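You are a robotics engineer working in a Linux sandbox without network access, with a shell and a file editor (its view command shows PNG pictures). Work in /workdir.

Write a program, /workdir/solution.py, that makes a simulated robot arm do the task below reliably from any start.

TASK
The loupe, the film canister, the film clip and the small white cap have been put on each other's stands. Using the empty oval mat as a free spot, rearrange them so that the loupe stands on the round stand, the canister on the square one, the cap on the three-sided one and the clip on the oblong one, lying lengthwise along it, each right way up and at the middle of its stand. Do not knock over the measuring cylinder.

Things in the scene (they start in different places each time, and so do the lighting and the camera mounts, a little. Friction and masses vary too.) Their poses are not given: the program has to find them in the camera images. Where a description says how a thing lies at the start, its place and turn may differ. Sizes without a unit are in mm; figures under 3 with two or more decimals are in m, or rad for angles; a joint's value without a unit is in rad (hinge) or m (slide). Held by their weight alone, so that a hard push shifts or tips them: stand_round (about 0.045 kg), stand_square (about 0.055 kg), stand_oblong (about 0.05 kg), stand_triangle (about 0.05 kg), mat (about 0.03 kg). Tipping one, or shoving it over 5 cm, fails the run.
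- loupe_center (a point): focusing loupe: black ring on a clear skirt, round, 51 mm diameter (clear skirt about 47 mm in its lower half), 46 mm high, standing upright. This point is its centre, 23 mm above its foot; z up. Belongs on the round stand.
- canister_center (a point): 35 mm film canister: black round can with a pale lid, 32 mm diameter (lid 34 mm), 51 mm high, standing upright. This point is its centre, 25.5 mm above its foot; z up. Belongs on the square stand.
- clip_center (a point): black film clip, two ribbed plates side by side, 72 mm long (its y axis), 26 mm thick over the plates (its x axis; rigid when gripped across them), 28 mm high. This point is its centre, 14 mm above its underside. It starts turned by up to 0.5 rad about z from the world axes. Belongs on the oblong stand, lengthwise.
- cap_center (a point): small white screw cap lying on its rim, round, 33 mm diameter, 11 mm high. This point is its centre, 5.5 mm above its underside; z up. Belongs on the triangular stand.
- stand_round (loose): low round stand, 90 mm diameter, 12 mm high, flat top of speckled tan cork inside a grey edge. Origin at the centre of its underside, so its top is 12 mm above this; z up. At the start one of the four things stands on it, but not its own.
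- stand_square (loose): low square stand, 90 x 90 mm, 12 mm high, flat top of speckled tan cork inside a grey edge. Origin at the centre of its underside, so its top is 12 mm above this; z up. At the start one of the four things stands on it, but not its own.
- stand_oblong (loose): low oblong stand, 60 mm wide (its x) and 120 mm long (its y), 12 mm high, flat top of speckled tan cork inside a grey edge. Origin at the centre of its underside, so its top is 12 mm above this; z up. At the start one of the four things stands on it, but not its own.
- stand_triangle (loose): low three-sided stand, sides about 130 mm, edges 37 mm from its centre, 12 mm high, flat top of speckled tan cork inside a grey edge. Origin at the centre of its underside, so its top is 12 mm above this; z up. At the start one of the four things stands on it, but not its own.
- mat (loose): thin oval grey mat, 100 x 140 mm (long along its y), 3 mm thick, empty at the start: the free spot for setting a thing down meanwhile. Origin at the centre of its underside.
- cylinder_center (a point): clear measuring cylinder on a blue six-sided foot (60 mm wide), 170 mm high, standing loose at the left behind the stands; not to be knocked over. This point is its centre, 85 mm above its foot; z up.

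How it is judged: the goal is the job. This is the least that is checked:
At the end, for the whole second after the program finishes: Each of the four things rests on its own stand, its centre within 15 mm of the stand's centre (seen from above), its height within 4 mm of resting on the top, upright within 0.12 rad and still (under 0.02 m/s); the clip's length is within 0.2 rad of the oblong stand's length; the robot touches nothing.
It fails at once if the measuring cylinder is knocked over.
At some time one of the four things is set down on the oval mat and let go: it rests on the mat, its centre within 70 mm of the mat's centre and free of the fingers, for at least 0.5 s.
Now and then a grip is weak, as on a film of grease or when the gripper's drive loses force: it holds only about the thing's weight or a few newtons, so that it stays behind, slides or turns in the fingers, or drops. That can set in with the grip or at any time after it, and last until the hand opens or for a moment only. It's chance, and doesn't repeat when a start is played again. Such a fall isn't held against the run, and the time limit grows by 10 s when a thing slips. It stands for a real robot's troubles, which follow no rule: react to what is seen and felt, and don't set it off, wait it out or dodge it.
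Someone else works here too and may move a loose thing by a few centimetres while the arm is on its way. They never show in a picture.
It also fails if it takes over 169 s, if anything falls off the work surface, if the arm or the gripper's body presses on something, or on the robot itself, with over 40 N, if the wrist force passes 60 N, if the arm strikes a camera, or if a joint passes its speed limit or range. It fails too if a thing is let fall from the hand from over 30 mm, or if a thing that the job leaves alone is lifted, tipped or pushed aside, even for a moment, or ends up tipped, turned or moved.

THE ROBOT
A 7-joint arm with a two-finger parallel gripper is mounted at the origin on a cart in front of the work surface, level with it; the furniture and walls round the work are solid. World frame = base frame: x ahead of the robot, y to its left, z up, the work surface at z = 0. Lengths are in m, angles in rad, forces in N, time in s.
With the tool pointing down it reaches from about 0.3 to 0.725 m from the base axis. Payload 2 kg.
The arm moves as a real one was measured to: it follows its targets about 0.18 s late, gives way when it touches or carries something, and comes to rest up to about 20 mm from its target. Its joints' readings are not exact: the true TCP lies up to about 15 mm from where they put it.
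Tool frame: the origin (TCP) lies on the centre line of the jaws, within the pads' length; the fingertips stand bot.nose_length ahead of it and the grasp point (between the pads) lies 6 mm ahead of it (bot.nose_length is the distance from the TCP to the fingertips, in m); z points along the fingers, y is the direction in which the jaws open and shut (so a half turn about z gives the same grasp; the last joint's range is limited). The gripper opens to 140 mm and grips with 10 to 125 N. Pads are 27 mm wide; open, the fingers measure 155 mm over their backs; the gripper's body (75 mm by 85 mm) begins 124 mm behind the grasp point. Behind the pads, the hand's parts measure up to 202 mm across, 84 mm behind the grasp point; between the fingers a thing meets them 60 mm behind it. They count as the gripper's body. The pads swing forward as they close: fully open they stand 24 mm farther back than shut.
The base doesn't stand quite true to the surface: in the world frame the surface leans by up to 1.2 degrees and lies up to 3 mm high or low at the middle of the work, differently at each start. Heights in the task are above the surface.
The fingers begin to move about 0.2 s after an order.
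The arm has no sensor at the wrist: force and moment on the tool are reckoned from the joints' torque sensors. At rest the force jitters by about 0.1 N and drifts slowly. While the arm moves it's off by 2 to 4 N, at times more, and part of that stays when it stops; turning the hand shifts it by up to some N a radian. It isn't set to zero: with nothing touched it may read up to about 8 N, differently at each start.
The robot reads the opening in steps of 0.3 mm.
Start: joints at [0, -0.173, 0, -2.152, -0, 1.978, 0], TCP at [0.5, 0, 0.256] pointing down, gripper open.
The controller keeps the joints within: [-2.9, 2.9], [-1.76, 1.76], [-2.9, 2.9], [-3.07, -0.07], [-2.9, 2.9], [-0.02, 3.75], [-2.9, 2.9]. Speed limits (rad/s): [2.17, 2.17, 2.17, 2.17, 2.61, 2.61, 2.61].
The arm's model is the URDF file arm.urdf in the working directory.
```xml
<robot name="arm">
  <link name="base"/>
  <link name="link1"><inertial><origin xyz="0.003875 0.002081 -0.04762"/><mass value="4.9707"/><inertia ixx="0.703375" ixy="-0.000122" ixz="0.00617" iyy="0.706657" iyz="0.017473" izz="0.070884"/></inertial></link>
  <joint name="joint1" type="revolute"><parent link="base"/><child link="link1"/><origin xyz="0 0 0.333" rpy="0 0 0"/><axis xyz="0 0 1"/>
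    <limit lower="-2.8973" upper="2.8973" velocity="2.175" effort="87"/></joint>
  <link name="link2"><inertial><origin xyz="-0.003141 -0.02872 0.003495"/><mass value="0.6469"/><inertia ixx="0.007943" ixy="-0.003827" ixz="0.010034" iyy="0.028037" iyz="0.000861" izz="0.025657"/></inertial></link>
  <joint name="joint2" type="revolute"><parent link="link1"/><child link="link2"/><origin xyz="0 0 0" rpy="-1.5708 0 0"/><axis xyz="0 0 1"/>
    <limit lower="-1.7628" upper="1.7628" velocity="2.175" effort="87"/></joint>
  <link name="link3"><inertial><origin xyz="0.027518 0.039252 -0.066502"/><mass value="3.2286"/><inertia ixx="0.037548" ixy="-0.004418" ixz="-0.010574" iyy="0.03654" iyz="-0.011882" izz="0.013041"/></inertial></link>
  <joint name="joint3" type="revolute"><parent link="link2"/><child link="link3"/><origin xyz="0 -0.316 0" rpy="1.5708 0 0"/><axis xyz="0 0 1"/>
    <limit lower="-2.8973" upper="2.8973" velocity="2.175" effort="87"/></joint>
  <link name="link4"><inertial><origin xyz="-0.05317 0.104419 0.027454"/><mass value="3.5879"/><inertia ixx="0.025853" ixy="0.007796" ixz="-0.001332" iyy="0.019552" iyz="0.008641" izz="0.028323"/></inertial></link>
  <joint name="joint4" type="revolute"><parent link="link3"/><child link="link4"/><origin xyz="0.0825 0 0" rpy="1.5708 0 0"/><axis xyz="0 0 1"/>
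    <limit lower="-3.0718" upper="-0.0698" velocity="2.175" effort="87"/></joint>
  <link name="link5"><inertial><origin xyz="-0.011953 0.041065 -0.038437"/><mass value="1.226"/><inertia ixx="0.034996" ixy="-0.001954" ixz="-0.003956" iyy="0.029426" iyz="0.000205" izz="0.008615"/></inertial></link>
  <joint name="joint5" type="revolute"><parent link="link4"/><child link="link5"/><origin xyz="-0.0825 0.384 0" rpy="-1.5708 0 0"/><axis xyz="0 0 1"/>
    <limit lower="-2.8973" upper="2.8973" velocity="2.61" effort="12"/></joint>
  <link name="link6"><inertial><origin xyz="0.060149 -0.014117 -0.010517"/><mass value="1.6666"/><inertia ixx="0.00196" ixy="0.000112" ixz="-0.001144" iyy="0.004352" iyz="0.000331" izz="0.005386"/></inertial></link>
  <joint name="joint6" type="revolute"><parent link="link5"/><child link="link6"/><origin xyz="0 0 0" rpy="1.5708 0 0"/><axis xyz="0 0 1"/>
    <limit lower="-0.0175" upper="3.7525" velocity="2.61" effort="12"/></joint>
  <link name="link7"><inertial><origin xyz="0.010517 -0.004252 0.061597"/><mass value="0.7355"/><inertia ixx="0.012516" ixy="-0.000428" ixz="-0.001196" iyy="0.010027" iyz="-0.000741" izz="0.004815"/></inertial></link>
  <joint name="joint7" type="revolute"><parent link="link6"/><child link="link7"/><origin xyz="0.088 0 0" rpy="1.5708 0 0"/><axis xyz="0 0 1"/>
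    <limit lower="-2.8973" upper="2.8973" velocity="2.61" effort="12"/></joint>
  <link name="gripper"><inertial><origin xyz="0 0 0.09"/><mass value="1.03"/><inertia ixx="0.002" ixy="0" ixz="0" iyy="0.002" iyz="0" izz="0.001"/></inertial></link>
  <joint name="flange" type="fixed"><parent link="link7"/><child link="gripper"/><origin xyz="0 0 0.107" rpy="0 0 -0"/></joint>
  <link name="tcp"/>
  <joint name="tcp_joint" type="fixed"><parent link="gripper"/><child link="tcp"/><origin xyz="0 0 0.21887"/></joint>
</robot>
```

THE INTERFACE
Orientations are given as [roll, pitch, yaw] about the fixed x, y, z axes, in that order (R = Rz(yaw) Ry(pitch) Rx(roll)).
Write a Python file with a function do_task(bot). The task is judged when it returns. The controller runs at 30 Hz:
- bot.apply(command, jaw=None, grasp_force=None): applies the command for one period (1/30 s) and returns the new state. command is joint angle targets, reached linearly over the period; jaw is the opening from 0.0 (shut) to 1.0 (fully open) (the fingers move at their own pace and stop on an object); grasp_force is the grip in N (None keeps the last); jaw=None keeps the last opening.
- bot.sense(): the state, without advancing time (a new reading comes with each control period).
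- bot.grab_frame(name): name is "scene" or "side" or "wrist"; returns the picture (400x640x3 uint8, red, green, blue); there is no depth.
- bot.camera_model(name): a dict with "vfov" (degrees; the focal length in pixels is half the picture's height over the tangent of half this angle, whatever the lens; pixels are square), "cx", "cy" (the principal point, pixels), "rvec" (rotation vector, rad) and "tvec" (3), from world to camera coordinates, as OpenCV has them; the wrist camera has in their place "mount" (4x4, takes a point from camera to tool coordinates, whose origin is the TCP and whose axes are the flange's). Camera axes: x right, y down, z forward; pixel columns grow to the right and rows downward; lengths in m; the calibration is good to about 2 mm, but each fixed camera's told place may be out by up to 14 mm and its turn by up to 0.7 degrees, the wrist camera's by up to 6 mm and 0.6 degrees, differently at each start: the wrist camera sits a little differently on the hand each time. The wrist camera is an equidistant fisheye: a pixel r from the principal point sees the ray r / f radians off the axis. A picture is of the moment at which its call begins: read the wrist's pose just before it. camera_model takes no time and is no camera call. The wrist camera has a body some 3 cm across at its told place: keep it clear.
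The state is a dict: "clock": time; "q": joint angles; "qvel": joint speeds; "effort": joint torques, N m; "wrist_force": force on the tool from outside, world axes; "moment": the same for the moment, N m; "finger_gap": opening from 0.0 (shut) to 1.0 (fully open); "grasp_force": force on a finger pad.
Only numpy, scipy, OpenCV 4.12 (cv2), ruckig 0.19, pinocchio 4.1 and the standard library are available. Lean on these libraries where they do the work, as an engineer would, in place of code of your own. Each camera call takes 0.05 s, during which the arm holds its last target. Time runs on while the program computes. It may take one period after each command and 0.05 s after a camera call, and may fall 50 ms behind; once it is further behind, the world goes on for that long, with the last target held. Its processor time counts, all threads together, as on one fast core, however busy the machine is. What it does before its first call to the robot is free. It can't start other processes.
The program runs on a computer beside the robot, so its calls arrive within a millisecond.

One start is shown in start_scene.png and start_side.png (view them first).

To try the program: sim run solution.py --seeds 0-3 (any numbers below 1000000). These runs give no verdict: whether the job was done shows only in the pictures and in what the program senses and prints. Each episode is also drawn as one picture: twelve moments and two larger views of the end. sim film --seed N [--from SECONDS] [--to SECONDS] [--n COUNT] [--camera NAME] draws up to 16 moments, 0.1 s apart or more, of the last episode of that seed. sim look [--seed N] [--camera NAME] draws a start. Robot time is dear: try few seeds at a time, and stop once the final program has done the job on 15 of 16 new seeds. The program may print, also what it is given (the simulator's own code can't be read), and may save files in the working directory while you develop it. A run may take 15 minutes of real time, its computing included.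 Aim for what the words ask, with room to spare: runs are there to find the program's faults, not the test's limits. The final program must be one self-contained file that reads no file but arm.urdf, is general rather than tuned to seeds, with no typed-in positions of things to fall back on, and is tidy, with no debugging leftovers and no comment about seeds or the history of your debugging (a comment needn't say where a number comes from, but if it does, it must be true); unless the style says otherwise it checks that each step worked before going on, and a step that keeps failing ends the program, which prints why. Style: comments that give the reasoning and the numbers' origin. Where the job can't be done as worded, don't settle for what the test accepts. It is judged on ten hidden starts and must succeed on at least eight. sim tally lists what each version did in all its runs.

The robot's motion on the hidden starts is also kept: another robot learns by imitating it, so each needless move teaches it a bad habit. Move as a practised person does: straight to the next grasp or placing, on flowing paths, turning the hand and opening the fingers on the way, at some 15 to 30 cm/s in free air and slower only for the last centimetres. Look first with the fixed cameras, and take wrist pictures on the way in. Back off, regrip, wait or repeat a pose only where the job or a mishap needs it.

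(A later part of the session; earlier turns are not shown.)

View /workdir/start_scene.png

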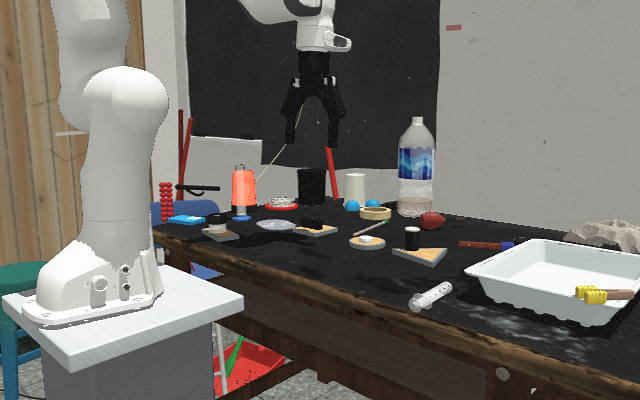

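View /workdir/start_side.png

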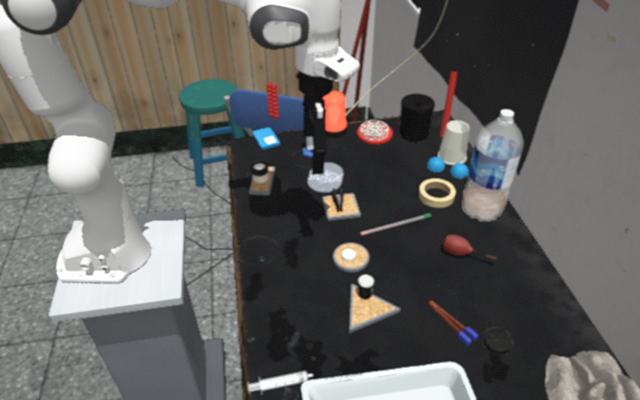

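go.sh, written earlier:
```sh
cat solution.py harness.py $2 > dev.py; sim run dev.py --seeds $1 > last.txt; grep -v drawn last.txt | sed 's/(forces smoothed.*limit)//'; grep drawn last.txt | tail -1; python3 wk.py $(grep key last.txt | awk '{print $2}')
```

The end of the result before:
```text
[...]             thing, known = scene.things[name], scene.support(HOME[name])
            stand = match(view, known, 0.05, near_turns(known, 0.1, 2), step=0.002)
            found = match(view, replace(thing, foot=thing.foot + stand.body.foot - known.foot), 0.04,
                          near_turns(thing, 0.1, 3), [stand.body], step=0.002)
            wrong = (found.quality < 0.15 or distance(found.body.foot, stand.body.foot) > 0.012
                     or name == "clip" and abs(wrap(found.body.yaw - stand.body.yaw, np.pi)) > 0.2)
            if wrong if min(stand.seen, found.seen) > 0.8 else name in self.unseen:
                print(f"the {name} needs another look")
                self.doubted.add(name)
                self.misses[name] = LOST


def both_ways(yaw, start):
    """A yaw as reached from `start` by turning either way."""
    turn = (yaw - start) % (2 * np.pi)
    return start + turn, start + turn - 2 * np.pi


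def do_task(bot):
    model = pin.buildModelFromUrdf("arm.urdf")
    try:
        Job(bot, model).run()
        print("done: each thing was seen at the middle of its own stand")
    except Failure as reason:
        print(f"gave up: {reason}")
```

```bash
cd /workdir; python3 - <<'E'
from ed import *
with Ed() as e:
    e.span("        arm, q = self.arm, self.arm.wanted","    def plan(",'''        arm, q, goal = self.arm, self.arm.wanted, poses[-1]
        # A leaning hand swings the wrist, 0.35 m behind it, towards the base or the clutter.
        if abs(goal[4]) > 0.1 and not in_work_area(goal[:3] - 0.35 * orientation(goal)[:, 2]):
            return False
        for pose in poses:
            q, error = arm.solve(pose, q, 4)
            room = np.minimum(q - arm.model.lowerPositionLimit, arm.model.upperPositionLimit - q)
            if error > 0.003 or room.min() < 0.2:
                return False
        return True

''')
    e.r("self.reachable(list(poses))","self.reachable(poses)")
    e.r("                poses = path.at(shares, goal)\n","                poses = path.at(shares, goal)\n                poses[:, 2] = goal[2]  # to be safe, as low as it ends all the way\n")
    e.r("            across = np.r_[(goal - start)[1::-1] * [1, -1], 0, 0, 0] / (distance(goal, start) + 1e-9)\n","")
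    e.r("            across *= np.sign(","            dx, dy = (goal - start)[:2] / (distance(goal, start) + 1e-9)\n            across = np.array([dy, -dx, 0, 0, 0])\n            across *= np.sign(")
    e.r("elif self.pick(name):","elif self.reach(name) and self.grasp(name):")
    e.r('''    def pick(self, name):
        """Grasp a thing where it is; False if that has to be tried again."""''','''    def reach(self, name):
        """Bring the open fingers round a thing; False if it has to be looked for instead."""''')
    e.span("        arm.opening = max(width + JAW_ROOM, arm.opening","        short = self.travel(aims, self.watch(None",'''        aims = [partial(aim, yaw, pitch)
                for way, pitch in ways for yaw in both_ways(way, start_yaw)]
        leave = max((thing.top for thing in scene.things.values()
                     if distance(thing.foot, arm.pose) < 0.06), default=0.0)
        arm.opening = max(width + JAW_ROOM, arm.opening)

        def missing():
            if arm.pose[2] > leave:  # the jaws may narrow once they are clear of the last thing
                arm.opening = width + JAW_ROOM
            return self.misses[name] >= LOST

''')
    e.r('''            return False

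        gaps = deque(maxlen=3)
''','''            return False
        return True

    def grasp(self, name):
        """Shut the fingers, and check by their opening that they hold the thing."""
        arm, scene = self.arm, self.scene
        width, gaps = SHAPES[name].width, deque(maxlen=3)
''')
    e.r('''            found = match(view, replace(thing, foot=thing.foot + stand.body.foot - known.foot), 0.04,
                          near_turns(thing, 0.1, 3), [stand.body], step=0.002)''','''            thing = replace(thing, foot=thing.foot + stand.body.foot - known.foot)
            found = match(view, thing, 0.04, near_turns(thing, 0.1, 3), [stand.body], step=0.002)''')
    e.r("            if wrong if min(stand.seen, found.seen) > 0.8 else name in self.unseen:","            in_view = min(stand.seen, found.seen) > 0.8\n            if (in_view and wrong) or (not in_view and name in self.unseen):")
    e.r("about every 0.3 s","every 0.25 s")
    e.r("    ground = cv2.morphologyEx(green, cv2.MORPH_CLOSE, np.ones([int(0.012 / step) | 1] * 2, np.uint8))","    thin = np.ones([int(0.012 / step) | 1] * 2, np.uint8)\n    ground = cv2.morphologyEx(green, cv2.MORPH_CLOSE, thin)")
    e.r('''        if distance(rough.body.foot, support.foot) > 0.005 or abs(rough.body.yaw - support.yaw) > 0.1:
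            jump[slots[:3]] = *(rough.body.foot - support.foot)[:2], rough.body.yaw - support.yaw''','''        (dx, dy, _), turn = rough.body.foot - support.foot, rough.body.yaw - support.yaw
        if np.hypot(dx, dy) > 0.005 or abs(turn) > 0.1:
            jump[slots[:3]] = dx, dy, turn''')
    e.r("        found = match(view, thing, radius, turns, under, self.neighbours(thing, radius + 0.15), step)","        beside = self.neighbours(thing, radius + 0.15)\n        found = match(view, thing, radius, turns, under, beside, step)")
    e.r("MAX_TRIES = 8 ","MAX_TRIES = 12")
    e.r("GRIP_FORCE = 30\n","GRIP_FORCE = 30    # ample for such light things, and in the gripper's gentle range\n")
    e.r("HOVER_HEIGHT = 0.12\n","HOVER_HEIGHT = 0.12  # well clear of the things, with a wide view round the spot below\n")
    e.r("        self.lead = 0.0\n","        self.lead = 0.0       # how far the last target ran ahead of its time\n")
E
sed -i "s/hook(Job,'pick'/hook(Job,'grasp'/" harness.py
cat >> drop.py <<'E'
_a2=Spy.apply
def ap2(s,*a):
    st=_a2(s,*a);J=G.get('job')
    if J and J.grip and J.grip.name=='cap' and D.setdefault('w',J.grip) is J.grip and J.arm.pose[2]>.018: st=dict(st,grasp_force=2.)
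    return st
Spy.apply=ap2
E
sh go.sh 20-23 drop.py | grep -v -E "weak [0-9]|contacts|jump"
```

```text
seed 20: ran (80.48 s, 1.01 s of it while the program computed)
  peaks : {'wrist_N': 12.81, 'joint_speed': 0.79}
  printed:
    key 37436
    4.24 !! forced drop clip 50.00
    5.19 !! the clip slipped from the fingers
    6.92 !! search True clip False [ 600.3 -132.4    3. ] 0.50 548.73
    14.17 !! forced drop canister 73.00
    15.23 !! the canister slipped from the fingers
    16.93 !! search True canister False [ 508.6 -151.4    0. ] 0.89 1451.02
    29.98 !! forced drop loupe 68.00
    31.05 !! the loupe slipped from the fingers
    32.82 !! search True loupe True [546.7 -98.8   0. ] 0.70 1359.86
    44.11 !! search True loupe False [ 591.1 -202.1    3. ] 0.60 628.90
    47.77 !! the grip on the cap is weak; setting it back to grip anew
    51.39 !! forced drop cap 41.81
    52.34 !! the cap slipped from the fingers
    54.01 !! search True cap False [473.5  64.5   0. ] 0.99 1174.67
    67.52 !! search True loupe True [517.6 156.5  12. ] 0.76 2523.67
    79.12 !! search True loupe False [513.  158.7  12. ] 0.88 2995.26
    79.17 !! done: each thing was seen at the middle of its own stand
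    79.17 !! END canister 0.5 clip 1.5 cap 0.8 loupe 3.0 yaw -0.02 dict_values([8, 3, 4, 4])
seed 21: ran (54.41 s, 1.93 s of it while the program computed)
  peaks : {'wrist_N': 9.5, 'joint_speed': 0.46}
  printed:
    key 13361
    3.94 !! forced drop loupe 68.00
    5.14 !! the loupe slipped from the fingers
    7.02 !! search True loupe False [530.6  27.3   0. ] 0.76 1093.09
    14.83 !! the grip on the cap is weak; setting it back to grip anew
    18.38 !! forced drop cap 42.06
    19.17 !! the cap slipped from the fingers
    20.68 !! search True cap False [510.2 111.7  12. ] 0.95 961.32
    27.90 !! forced drop canister 73.00
    29.03 !! the canister slipped from the fingers
    30.77 !! search True canister False [516.6 250.5   0. ] 0.88 1034.28
    39.69 !! forced drop clip 50.00
    40.98 !! the clip slipped from the fingers
    42.98 !! search True clip False [ 388.  -333.1    0. ] 0.34 141.44
    44.02 !! the clip is not where it was
    45.02 !! search True clip False [ 389.5 -325.6    0. ] 0.27 128.74
    45.15 !! search False clip False [ 438.5 -391.2   12. ] 0.55 957.41
    46.24 !! search True clip False [ 386.7 -332.8    0. ] 0.39 124.30
    47.17 !! the clip is not where it was
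    48.20 !! search True clip False [ 385.7 -327.5    0. ] 0.24 121.25
    48.34 !! search False clip False [ 437.6 -391.2   12. ] 0.54 907.00
    49.42 !! search True clip False [ 388.9 -327.6    0. ] 0.48 139.62
    50.38 !! the clip is not where it was
    51.39 !! search True clip False [ 386.8 -330.9    0. ] 0.27 130.92
    51.52 !! search False clip False [ 438.  -391.1   12. ] 0.55 942.35
    52.66 !! search True clip False [ 524.3 -408.7    0. ] 0.35 90.70
    52.86 !! search False clip False [ 438.5 -391.1   12. ] 0.55 928.98
    52.98 !! search True clip False [ 524.7 -409.3    0. ] 0.36 93.87
    53.11 !! search False clip False [ 438.2 -391.2   12. ] 0.55 907.86
    53.11 !! gave up: the clip is not on its stand after 12 tries
    53.11 !! END loupe 316.9 cap 0.4 canister 0.1 clip 732.5 yaw 1.25 dict_values([3, 3, 13, 4])
seed 22: ran (66.99 s, 0.91 s of it while the program computed)
  peaks : {'wrist_N': 8.45, 'joint_speed': 0.71}
  printed:
    key 42571
    4.08 !! forced drop loupe 68.00
    5.08 !! the loupe slipped from the fingers
    6.85 !! search True loupe False [577.4  -9.4   0. ] 0.73 1125.76
    14.57 !! forced drop clip 70.88
    15.85 !! the clip slipped from the fingers
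    17.68 !! search True clip False [554.6 159.5   0. ] 0.41 323.56
    26.67 !! the loupe slipped from the fingers
    27.65 !! search True loupe False [530.   88.5   3. ] 0.92 2042.67
    36.75 !! forced drop canister 73.00
    37.98 !! the canister slipped from the fingers
    39.83 !! search True canister False [ 488.7 -121.4    0. ] 0.93 1339.09
    47.58 !! the grip on the cap is weak; setting it back to grip anew
    51.23 !! forced drop cap 42.15
    52.51 !! the cap slipped from the fingers
    54.56 !! search True cap False [578.7  15.9   0. ] 1.06 853.10
    65.69 !! done: each thing was seen at the middle of its own stand
    65.69 !! END clip 2.5 loupe 0.6 cap 1.5 canister 0.8 yaw 0.02 dict_values([6, 4, 3, 4])
seed 23: ran (69.02 s, 0.95 s of it while the program computed)
  peaks : {'wrist_N': 9.5, 'joint_speed': 0.79}
  printed:
    key 26987
    4.26 !! forced drop clip 50.00
    4.99 !! the clip slipped from the fingers
    6.53 !! search True clip False [477.3 107.9   3. ] 0.70 1037.77
    13.78 !! forced drop canister 73.00
    14.75 !! the canister slipped from the fingers
    16.50 !! search True canister True [620.2  77.2   0. ] 0.72 513.86
    28.69 !! search True canister False [544.6  39.5  12. ] 0.84 1470.25
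    32.04 !! the grip on the cap is weak; setting it back to grip anew
    35.83 !! forced drop cap 77.06
    37.11 !! the cap slipped from the fingers
    38.66 !! search True cap False [ 540.8 -100.4    0. ] 0.99 1168.19
    47.59 !! forced drop loupe 68.00
    48.52 !! the loupe slipped from the fingers
    50.15 !! search True loupe True [ 564.3 -167.1    0. ] 0.69 1258.42
    60.38 !! search True loupe False [ 489.4 -204.1   12. ] 0.56 1922.38
    67.72 !! done: each thing was seen at the middle of its own stand
    67.72 !! END canister 2.6 cap 1.4 loupe 3.7 clip 0.8 yaw -0.00 dict_values([4, 4, 4, 4])
4 run
seed 23 drawn, picture: /workdir/pics/film_80_23.png
```

```bash
cd /workdir; python3 mq.py 37436:43.5,79 13361:42.3 26987:59.8
```

View /workdir/pics/w.png

View /workdir/pics/film_80_23.png

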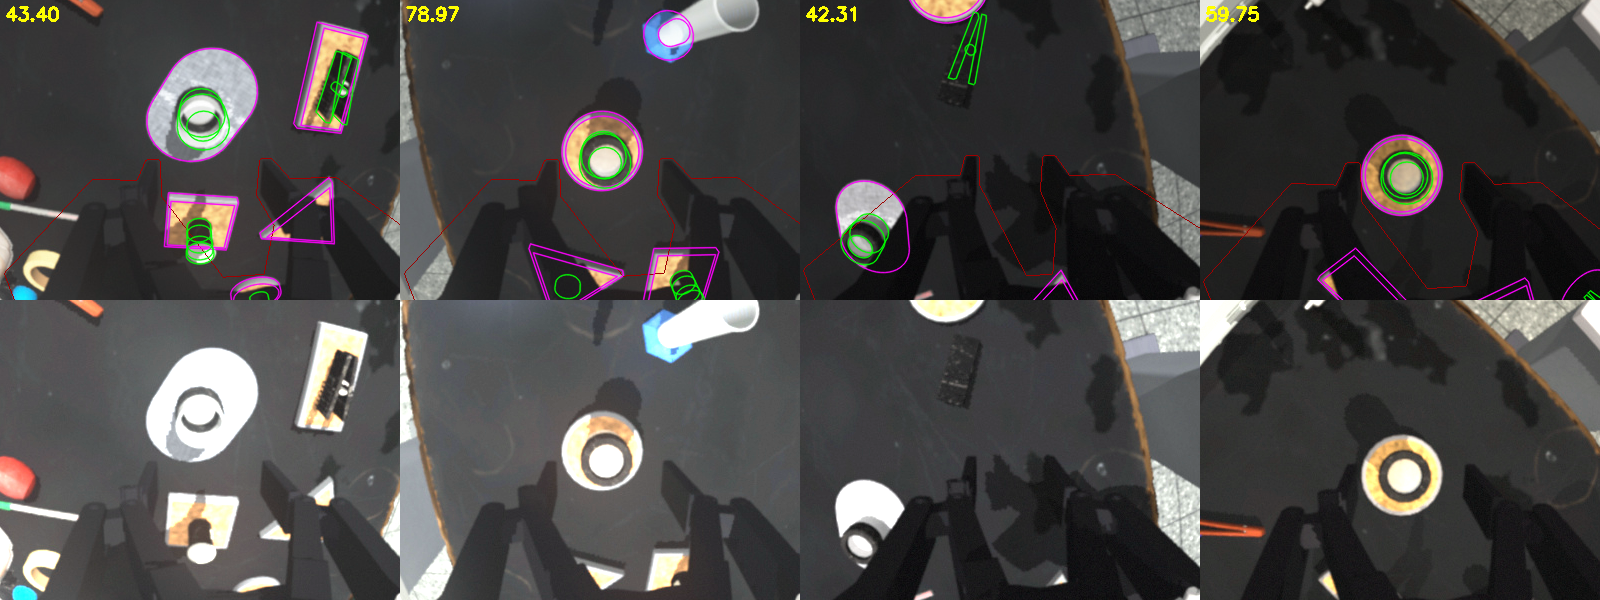

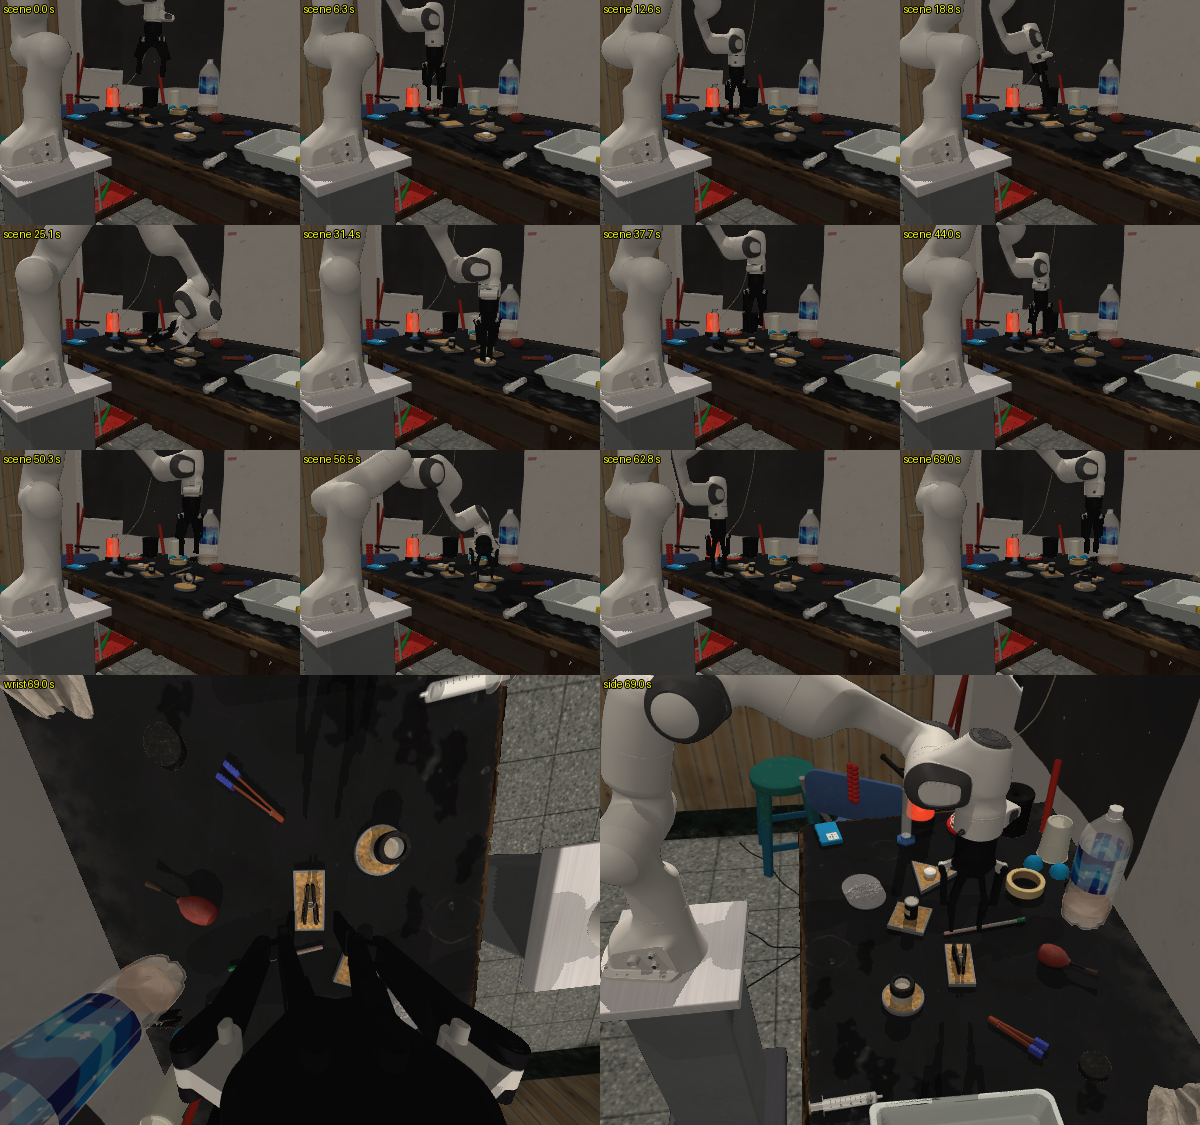

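```bash
cd /workdir; sh go.sh 30-35; sh go.sh 9;  sed -n '1,/^# -* the arm/p' solution.py | grep -n '#\|"""' | head -120 | cut -c1-130; python3 - <<'E'
import ast,re
s=open('/workdir/solution.py').read()
print([n for n in set(re.findall(r'(?:def|class) (\w+)',s))|{a.asname or a.name for x in ast.walk(ast.parse(s)) if isinstance(x,(ast.Import,ast.ImportFrom)) for a in x.names}|set(re.findall(r'^\s*([A-Z_]+) =',s,re.M)) if len(re.findall(r'\b'+n+r'\b',s))<2])
E
```

```text
seed 30: ran (34.79 s, 0.69 s of it while the program computed)
  peaks : {'wrist_N': 10.16, 'joint_speed': 0.53}
  printed:
    key 17280
    33.49 !! done: each thing was seen at the middle of its own stand
    33.49 !! END canister 1.9 cap 0.6 loupe 0.1 clip 4.2 yaw -0.02 dict_values([1, 1, 2, 1])
seed 31: ran (38.99 s, 0.74 s of it while the program computed)
  peaks : {'wrist_N': 9.7, 'joint_speed': 0.55}
  printed:
    key 96221
    37.69 !! done: each thing was seen at the middle of its own stand
    37.69 !! END clip 3.7 canister 1.4 cap 0.5 loupe 0.4 yaw -0.02 dict_values([2, 2, 1, 1])
seed 32: ran (46.48 s, 0.69 s of it while the program computed)
  peaks : {'wrist_N': 9.69, 'joint_speed': 0.49}
  printed:
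    key 67133
    45.17 !! done: each thing was seen at the middle of its own stand
    45.17 !! END loupe 2.8 clip 1.7 cap 0.8 canister 0.7 yaw -0.01 dict_values([1, 2, 3, 1])
seed 33: ran (41.3 s, 0.73 s of it while the program computed)
  peaks : {'wrist_N': 10.2, 'joint_speed': 0.76}
  printed:
    key 56846
    32.73 !! the grip on the loupe is weak; setting it back to grip anew
    40.00 !! done: each thing was seen at the middle of its own stand
    40.00 !! END clip 0.3 canister 1.3 cap 1.8 loupe 1.0 yaw -0.04 dict_values([3, 2, 1, 1])
seed 34: ran (33.06 s, 0.56 s of it while the program computed)
  peaks : {'wrist_N': 8.97, 'joint_speed': 0.59}
  printed:
    key 40235
    31.76 !! done: each thing was seen at the middle of its own stand
    31.76 !! END cap 2.3 canister 1.3 clip 1.3 loupe 0.9 yaw -0.01 dict_values([2, 1, 1, 1])
seed 35: ran (37.94 s, 0.64 s of it while the program computed)
  peaks : {'wrist_N': 9.09, 'joint_speed': 0.55}
  printed:
    key 49624
    36.64 !! done: each thing was seen at the middle of its own stand
    36.64 !! END cap 1.1 canister 0.6 loupe 1.4 clip 0.6 yaw 0.02 dict_values([2, 1, 2, 1])
6 run
seed 35 drawn, picture: /workdir/pics/film_86_35.png
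17280 contacts ['0.75', '-1.71', '2.66', '1.40', '-2.15']
96221 canister 3.11 5.92 weak 3.29-5.59 min 5.4 med 5.4
96221 contacts ['-2.11', '-0.00', '-0.13', '-0.83', '-0.24', '0.25']
67133 clip 15.38 17.88 weak 15.49-15.49 min 19.7 med 19.7
67133 canister 22.46 25.96 weak 22.68-25.62 min 14.5 med 14.6
67133 contacts ['-3.66', '-0.12', '0.74', '1.16', '0.29', '-1.27', '-0.20']
56846 loupe 31.98 34.03 weak 32.13-32.23 min 1.9 med 3.9
56846 contacts ['-2.11', '-2.12', '1.85', '-1.27', '0.52', '1.78', '0.53']
40235 contacts ['-3.00', '1.36', '1.38', '-0.25', '-1.62']
49624 clip 22.23 25.32 weak 22.34-22.34 min 19.7 med 19.7
49624 loupe 28.16 30.62 weak 29.02-29.02 min 5.7 med 5.7
49624 contacts ['-3.03', '-2.14', '1.23', '-1.69', '3.48', '0.14']
seed 9: ran (37.69 s, 0.57 s of it while the program computed)
  peaks : {'wrist_N': 7.75, 'joint_speed': 0.51}
  printed:
    key 77736
    23.96 !! the cap slipped from the fingers
    36.39 !! done: each thing was seen at the middle of its own stand
    36.39 !! END clip 1.8 loupe 2.0 cap 0.7 canister 1.0 yaw 0.02 dict_values([1, 2, 1, 3])
1 run
seed 9 drawn, picture: /workdir/pics/film_87_9.png
77736 cap 23.34 23.96 weak 23.52-23.96 min 0.0 med 0.0
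77736 contacts ['-1.49', '-3.42', '-0.78', 'None', '0.80', '-0.51']
1:"""Put the loupe, the canister, the clip and the cap back on their own stands.
13:"""
25:cv2.setNumThreads(1)  # all threads' time is charged, so more of them gain nothing
29:    """A step keeps failing; the message says which."""
45:    """Distance seen from above."""
49:# ---------------------------------------------------------------------------- shapes
77:    parts: list                 # (vertices, colour, weight) of each convex part
79:    width: float                # for a thing: across the jaws
80:    period: float = 0.0         # turn after which it looks the same; 0 if round
81:    outline: np.ndarray = None  # a support's top, anticlockwise
82:    edge: np.ndarray = None     # the line on that top which pictures show best
86:    """Outer sizes are the task's. The 4 mm grey edge, the lens, the lid's depth and the
87:    clip's plates and spring were measured in wrist pictures."""
97:    # The loupe's clear skirt hardly shows under its ring, but is bright when out in the light.
106:    # The canister's label goes only part of the way round, so there is a look for either side.
125:# The other ways in which pictures can tell that a fallen thing rests: (lying, look).
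133:    foot: np.ndarray     # the point of the surface under its centre
135:    lying: bool = False  # tipped over, so that its top points along its yaw
136:    look: str = ""       # the shape to draw, if not its name's
171:        """How far a point lies inside this support's outline (negative outside)."""
178:FINGER_THICKNESS = 0.0075  # (155 mm over the backs - 140 mm opening) / 2
182:    """How far the fingertips stand behind their shut position: the arc of a 100 mm link
183:    whose start angle is chosen to give the stated 24 mm at full opening."""
188:    """Convex parts that cover the hand as the wrist camera sees it. The hand frame has the
189:    tool's axes and its origin between the shut fingertips."""
198:# ---------------------------------------------------------------------------- seeing
201:    """One picture, the pose of its camera, and which of its pixels are blocked."""
205:        self.q = q  # the joint readings that go with a wrist picture
216:        """The factor that undoes the camera's changing exposure, by bringing the lit table to
217:        level 50. Shadows cover more of the work area than things do, hence the 65th centile."""
225:        """Whether a point is in the picture and seen steeply enough (55 degrees) to measure."""
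241:        """Mark a convex solid, grown by a margin in pixels, as blocking the view."""
247:        """Where the rays through some points meet the level plane at height z."""
254:    """A grid on a level plane as one view sees it: columns along x, rows along y."""
262:        """The picture on this grid, and how far each cell is in plain view."""
271:        """Parts painted far to near, a channel for each colour, supersampled `fine` times."""
283:    """Soft shares of DARK, PALE, CORK and BLUE. The limits lie between the levels seen in
284:    the pictures; hues are taken as ratios, which the hand's shadow leaves unchanged."""
286:    # Blur lightens thin black parts on a bright ground, so they are judged against it.
292:            * ramp(red, 62, 88) * ramp(red / (green + 1), 1.7, 1.5))  # tan, but not orange
294:             * ramp((green - red) / (abs(blue - red) + 1), 0.52, 0.44))  # blue, but not cyan
300:    """A field whose sum over a region is the length, in m, of that region's border along
302:    best, and its logarithm lets black show against the dark table."""
310:    """Offset from i of the top of the parabola through three neighbouring values."""
320:    score: float    # area of picture that the body explains better than its background
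321:    quality: float  # that, as a share of what a perfect likeness would explain
322:    seen: float     # share of the body in plain view
323:    at_stake: float  # what a perfect likeness would score: little for pale on pale
330:EDGE_WORTH = 0.002  # a matching edge counts like a matching strip this wide
334:    """The best place for a body within `radius` of where it is thought to be, trying the
336:    bodies `beside` it are left out."""
354:    edges = EDGE_WORTH * edge_field(rgb, step) * (1 - rims)  # a support's own edge proves nothing
357:    gain[..., CORK] += 0.6 * shares[..., DARK] * step ** 2  # black things may stand on cork
390:    """Evenly spaced points along a polyline, and each one's neighbour 0.1 mm further on."""
403:    """Find the parameters, zero with this covariance beforehand, that bring the dotted lines
406:    their covariance, and the shares of the dots that are usable and that lie on a step."""
415:        rise = profile[:, 4:] - profile[:, :-4]  # over 2 px, about the lens's blur
424:        for tolerance in (search, search / 2, 0.8, 0.6):  # reweighting sheds false edges
425:            # Neighbouring dots share their errors, so each counts as good to only 1 px.
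435:    """Correct the wrist camera's pose in the hand frame, so that the fingers' outlines fall
436:    where the picture has them."""
444:    # A grid over the stated 6 mm and 0.6 degrees comes first: with the steps capped, the
445:    # faint but complete outline beats any bright edge beside it.
460:    # Touching the supports showed the fingertips 2 to 4 mm further off than this fit has them.
466:    """On the table ahead of the base and in reach (0.3 to 0.725 m, plus a camera's error)."""
471:    """The clearest spots of a colour, of about this size, in the work area."""
483:        # One body may give several peaks: one in each view, or on each side of a thing on it.
490:    """Give each name one of the spots, so that together they explain the most and no two
491:    overlap. `matches(name, spot)` gives one match for each view; those chosen are returned."""
507:# ---------------------------------------------------------------------------- the arm
['do_task']
```

```bash
cd /workdir; python3 an.py 67133 s | cut -c1-95 | sed -n 9,30p; python3 an.py 67133 e 14.2 20 | grep -E "clip|oblong" | cut -c1-85;  python3 an.py 67133 e 20 45 | grep -E "loc clip|oblong True" | cut -c1-85 | head -24
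```

```text
14.94 >travel 1.40 [502.5  95.8  10.3  85.9   0. ] err [-0.3  0.1  1.1] push -0.25
15.38 >pick clip True [ 0.  -0.  -6.8] 20.22 29.80
17.61 >travel 0.74 [344.8 263.9  20.   92.1   0. ] err [ 0.7  0.1 -0.1] push 7.81
17.88 >place oblong
22.02 >travel 1.74 [ 642.4 -316.7   28.4   92.1    0. ] err [-1.2  0.1  1.3] push -0.40
22.46 >pick canister True [ 0.2  0.  -9.8] 32.23 29.48
25.69 >travel 1.16 [502.5  94.   19.7  92.1   0. ] err [0.5 0.1 0.3] push 6.32
25.96 >place mat
28.57 >travel 1.24 [346.6 273.9  19.2  91.3   0. ] err [ 0.2 -0.2  1. ] push -0.34
29.01 >pick clip True [ 0.1 -0.  -6.9] 20.22 29.25
30.49 >travel 0.29 [346.  263.1  19.4  91.9   0. ] err [ 0.7  0.2 -0. ] push 2.57
30.76 >place oblong
34.46 >travel 1.51 [ 458.3 -302.6   14.6   91.9    0. ] err [-1.  -0.1  1.4] push -0.56
34.89 >pick cap True [ 0.3  0.  -2.6] 29.30 29.29
36.91 >travel -1.27 [ 618.  -303.4   13.4   91.9    0. ] err [-0.1 -0.   0.4] push 5.50
37.17 >place triangle
40.29 >travel 1.34 [503.8  96.2  19.2  91.9   0. ] err [ 0.  -0.5  1.1] push -0.15
40.69 >pick canister True [-0.1  0.  -9.4] 32.52 29.33
43.77 >travel -0.20 [ 451.  -306.5   27.8   91.9    0. ] err [-0.4  0.5  0.1] push 5.85
44.04 >place square
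45.17 !! done: each thing was seen at the middle of its own stand
45.17 !! END loupe 2.8 clip 1.7 cap 0.8 canister 0.7 yaw -0.01 dict_values([1, 2, 3, 1])
14.36   loc clip 0.01 False [502.6  95.    3. ] -3.78 q 0.82 s 1.00 1557.62
14.36   sup oblong False [344.4 263.7   2.6  -3.3] [ 0.9 -5.   5.9 -7.4 29.  -7.8 -2.
14.61   loc clip 0.01 False [502.5  95.8   3. ] -4.09 q 0.83 s 0.97 1575.06
15.38 >pick clip True [ 0.  -0.  -6.8] 20.22 29.80
15.46   M clip [0.1 0.9 0. ] 0.02 q 0.76 s 0.54
15.46   sup oblong False [344.4 263.8   2.6  -3.3] [ 0.7 -5.7  5.6 -8.3 29.6 -7.3 -2.
15.71   M clip [ 0.6 12.1  0. ] 0.09 q 0.76 s 0.42
15.71   sup oblong False [344.4 263.8   2.6  -3.3] [ 0.7 -5.7  5.6 -8.3 29.6 -7.3 -2.
15.96   M clip [ 0.7 12.2  0. ] 0.30 q 0.71 s 0.42
15.96   sup oblong False [344.4 263.8   2.6  -3.3] [ 0.7 -5.7  5.6 -8.3 29.6 -7.3 -2.
16.21   M clip [ 0.4 12.6  0. ] 0.48 q 0.55 s 0.50
16.21   sup oblong False [344.4 263.8   2.6  -3.3] [ 0.7 -5.7  5.6 -8.3 29.6 -7.3 -2.
16.46   sup oblong False [344.4 263.8   2.6  -3.3] [ 0.7 -5.7  5.6 -8.3 29.6 -7.3 -2.
16.71   sup oblong False [344.4 263.8   2.6  -3.3] [ 0.7 -5.7  5.6 -8.3 29.6 -7.3 -2.
16.96   M clip [-0.6 11.8  0. ] 0.09 q 0.69 s 0.45
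16.96   sup oblong False [344.4 263.8   2.6  -3.3] [ 0.7 -5.7  5.6 -8.3 29.6 -7.3 -2.
17.21   M clip [-0.5 11.2  0. ] -0.31 q 0.64 s 0.46
17.21   sup oblong True [344.8 263.9   2.5  -3.3] [ 1.2 -5.5  5.8 -8.9 29.9 -7.6 -2.4
17.88 >place oblong
17.96   sup oblong True [345.6 264.6   2.   -3.4] [ 1.2 -5.7  5.8 -9.  29.9 -7.7 -2.4
17.99   loc clip 0.01 False [344.8 276.7  12. ] 2.65 q 0.81 s 0.83 1339.61
18.21   sup oblong True [345.6 264.7   2.   -3.6] [ 1.2 -6.1  5.9 -9.1 30.  -7.8 -2.4
18.24   loc clip 0.01 False [345.  276.9  12. ] 2.08 q 0.78 s 0.94 1453.22
18.46   sup oblong True [345.7 264.7   2.   -3.8] [ 1.7 -6.5  5.4 -8.7 31.2 -8.7 -2.8
18.49   loc clip 0.01 False [345.4 277.   12. ] 1.48 q 0.78 s 1.00 1515.96
18.71   sup oblong True [345.9 264.2   1.9  -4.1] [  2.8  -7.6   3.5  -8.5  33.2 -11.
18.74   loc clip 0.01 False [346.  275.1  12. ] 1.47 q 0.73 s 1.00 1532.21
19.71   sup oblong False [346.2 263.6   1.8  -4.2] [  2.7  -8.6   1.9  -9.9  33.5 -10
27.54   sup oblong True [345.7 262.3   1.8  -4.4] [-1.3 -5.2  1.7 -9.3 27.  -8.  -1.2
27.54   loc clip 0.01 False [345.2 275.3  12. ] 1.09 q 0.64 s 0.83 1236.75
27.79   sup oblong True [346.1 262.6   1.7  -4.7] [-0.7 -5.7  2.5 -9.3 27.5 -8.8 -0.7
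27.79   loc clip 0.01 False [346.4 274.5  12. ] 1.41 q 0.73 s 1.00 1478.07
28.04   sup oblong True [346.4 262.7   1.8  -4.9] [ -0.3  -7.7   4.8 -10.5  26.5  -8.
28.04   loc clip 0.01 False [346.6 273.9  12. ] 1.28 q 0.77 s 1.00 1528.03
29.09   sup oblong True [346.1 263.    2.3  -5. ] [ -0.2  -8.3   4.7 -10.5  26.5  -8.
29.34   sup oblong True [345.8 263.1   2.4  -5. ] [ -0.4  -7.6   5.1 -10.   27.3  -9.
29.59   sup oblong True [345.9 263.1   2.3  -5.1] [ 0.2 -8.1  5.1 -9.8 28.1 -9.5 -0.8
29.84   sup oblong True [345.9 263.2   2.3  -5.2] [ 0.2 -8.3  5.1 -9.6 28.2 -9.8 -0.8
30.09   sup oblong True [345.9 263.2   2.3  -5.2] [ -0.   -8.4   4.9  -9.6  28.4 -10.
30.84   sup oblong True [346.2 264.    1.9  -5.3] [  0.   -8.    5.   -9.6  28.3 -10.
30.88   loc clip 0.01 False [346.7 264.6  12. ] 2.12 q 0.77 s 0.88 1432.04
31.09   sup oblong True [346.2 264.    2.   -5.4] [  0.1  -8.3   5.1  -9.5  28.5 -10.
31.12   loc clip 0.01 False [346.8 264.9  12. ] 1.77 q 0.79 s 0.97 1588.90
31.34   sup oblong True [346.1 263.9   2.   -5.5] [  0.6  -7.7   5.2  -9.4  28.7 -10.
31.38   loc clip 0.01 False [346.7 264.6  12. ] 1.55 q 0.78 s 1.00 1583.60
31.59   sup oblong True [346.  263.7   2.   -5.6] [  1.5  -7.8   4.5  -9.6  29.2 -11.
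31.62   loc clip 0.01 False [346.8 262.2  12. ] 1.54 q 0.75 s 0.97 1558.14
```

```bash
cd /workdir; python3 - <<'E'
from ed import *
with Ed() as e:
    e.r('''        """See whether the load has slid down, which shifts it towards the camera's foot, and
        whether the tapered clip has turned. Black shows only against a support."""''','''        """See how the load sits. The tapered clip may turn and creep lengthwise between the
        pads; a round thing that seems shifted towards the camera has slid down. Black shows
        only against a support, so other pictures are passed over."""''')
    e.span("                grip.slid = max(","        view.block(load",'''                if load.name == "clip":  # by halves, to average over pictures
                    grip.offset[0] += shift[0] / 2
                    grip.twist += (found.body.yaw - load.yaw) / 2
                else:  # the first 4 mm are put down to noise
                    grip.slid = max(0.0, -shift[0] * ray[2] / ray[0] - 0.004)
''')
    e.r("and were carried at 7 N","and were carried at 5 N")
    e.r("# In trials, things" if False else "In trials, things on supports gave 0.4 to 1.0, while shadows passed for the\n# all-black clip with typically 0.1 to 0.2.","In close wrist pictures, things on supports gave 0.4 to 1.0, while shadows\n# passed for the all-black clip with typically 0.1 to 0.2.")
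E
md5sum solution.py; sim run solution.py --seeds 1000-1007 > fin1.txt; sed 's/(forces smoothed.*limit)//' fin1.txt
```

```text
d84fdc6b2a2befac85be47ba2bcf87e1  solution.py
seed 1000: ran (46.24 s, 0.61 s of it while the program computed)
  peaks : {'wrist_N': 10.27, 'joint_speed': 0.5}
  printed:
    the cap slipped from the fingers
    done: each thing was seen at the middle of its own stand
seed 1001: ran (38.43 s, 0.67 s of it while the program computed)
  peaks : {'wrist_N': 16.36, 'joint_speed': 0.67}
  printed:
    the grip on the loupe is weak; setting it back to grip anew
    the cap slipped from the fingers
    done: each thing was seen at the middle of its own stand
seed 1002: ran (34.17 s, 0.67 s of it while the program computed)
  peaks : {'wrist_N': 9.36, 'joint_speed': 0.58}
  printed:
    done: each thing was seen at the middle of its own stand
seed 1003: ran (37.4 s, 0.62 s of it while the program computed)
  peaks : {'wrist_N': 9.69, 'joint_speed': 0.49}
  printed:
    the cap slipped from the fingers
    done: each thing was seen at the middle of its own stand
seed 1004: ran (41.62 s, 0.73 s of it while the program computed)
  peaks : {'wrist_N': 9.23, 'joint_speed': 0.73}
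  printed:
    done: each thing was seen at the middle of its own stand
seed 1005: ran (40.19 s, 0.68 s of it while the program computed)
  peaks : {'wrist_N': 8.6, 'joint_speed': 0.66}
  printed:
    the grip on the canister is weak; setting it back to grip anew
    done: each thing was seen at the middle of its own stand
seed 1006: ran (42.32 s, 0.73 s of it while the program computed)
  peaks : {'wrist_N': 9.74, 'joint_speed': 0.45}
  printed:
    done: each thing was seen at the middle of its own stand
seed 1007: ran (35.83 s, 0.8 s of it while the program computed)
  peaks : {'wrist_N': 7.92, 'joint_speed': 0.53}
  printed:
    the canister slipped from the fingers
    done: each thing was seen at the middle of its own stand
seed 1000 drawn, picture: /workdir/pics/film_95_1000.png
seed 1001 drawn, picture: /workdir/pics/film_95_1001.png
seed 1002 drawn, picture: /workdir/pics/film_95_1002.png
seed 1003 drawn, picture: /workdir/pics/film_95_1003.png
seed 1004 drawn, picture: /workdir/pics/film_95_1004.png
seed 1005 drawn, picture: /workdir/pics/film_95_1005.png
seed 1006 drawn, picture: /workdir/pics/film_95_1006.png
seed 1007 drawn, picture: /workdir/pics/film_95_1007.png
8 run
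```

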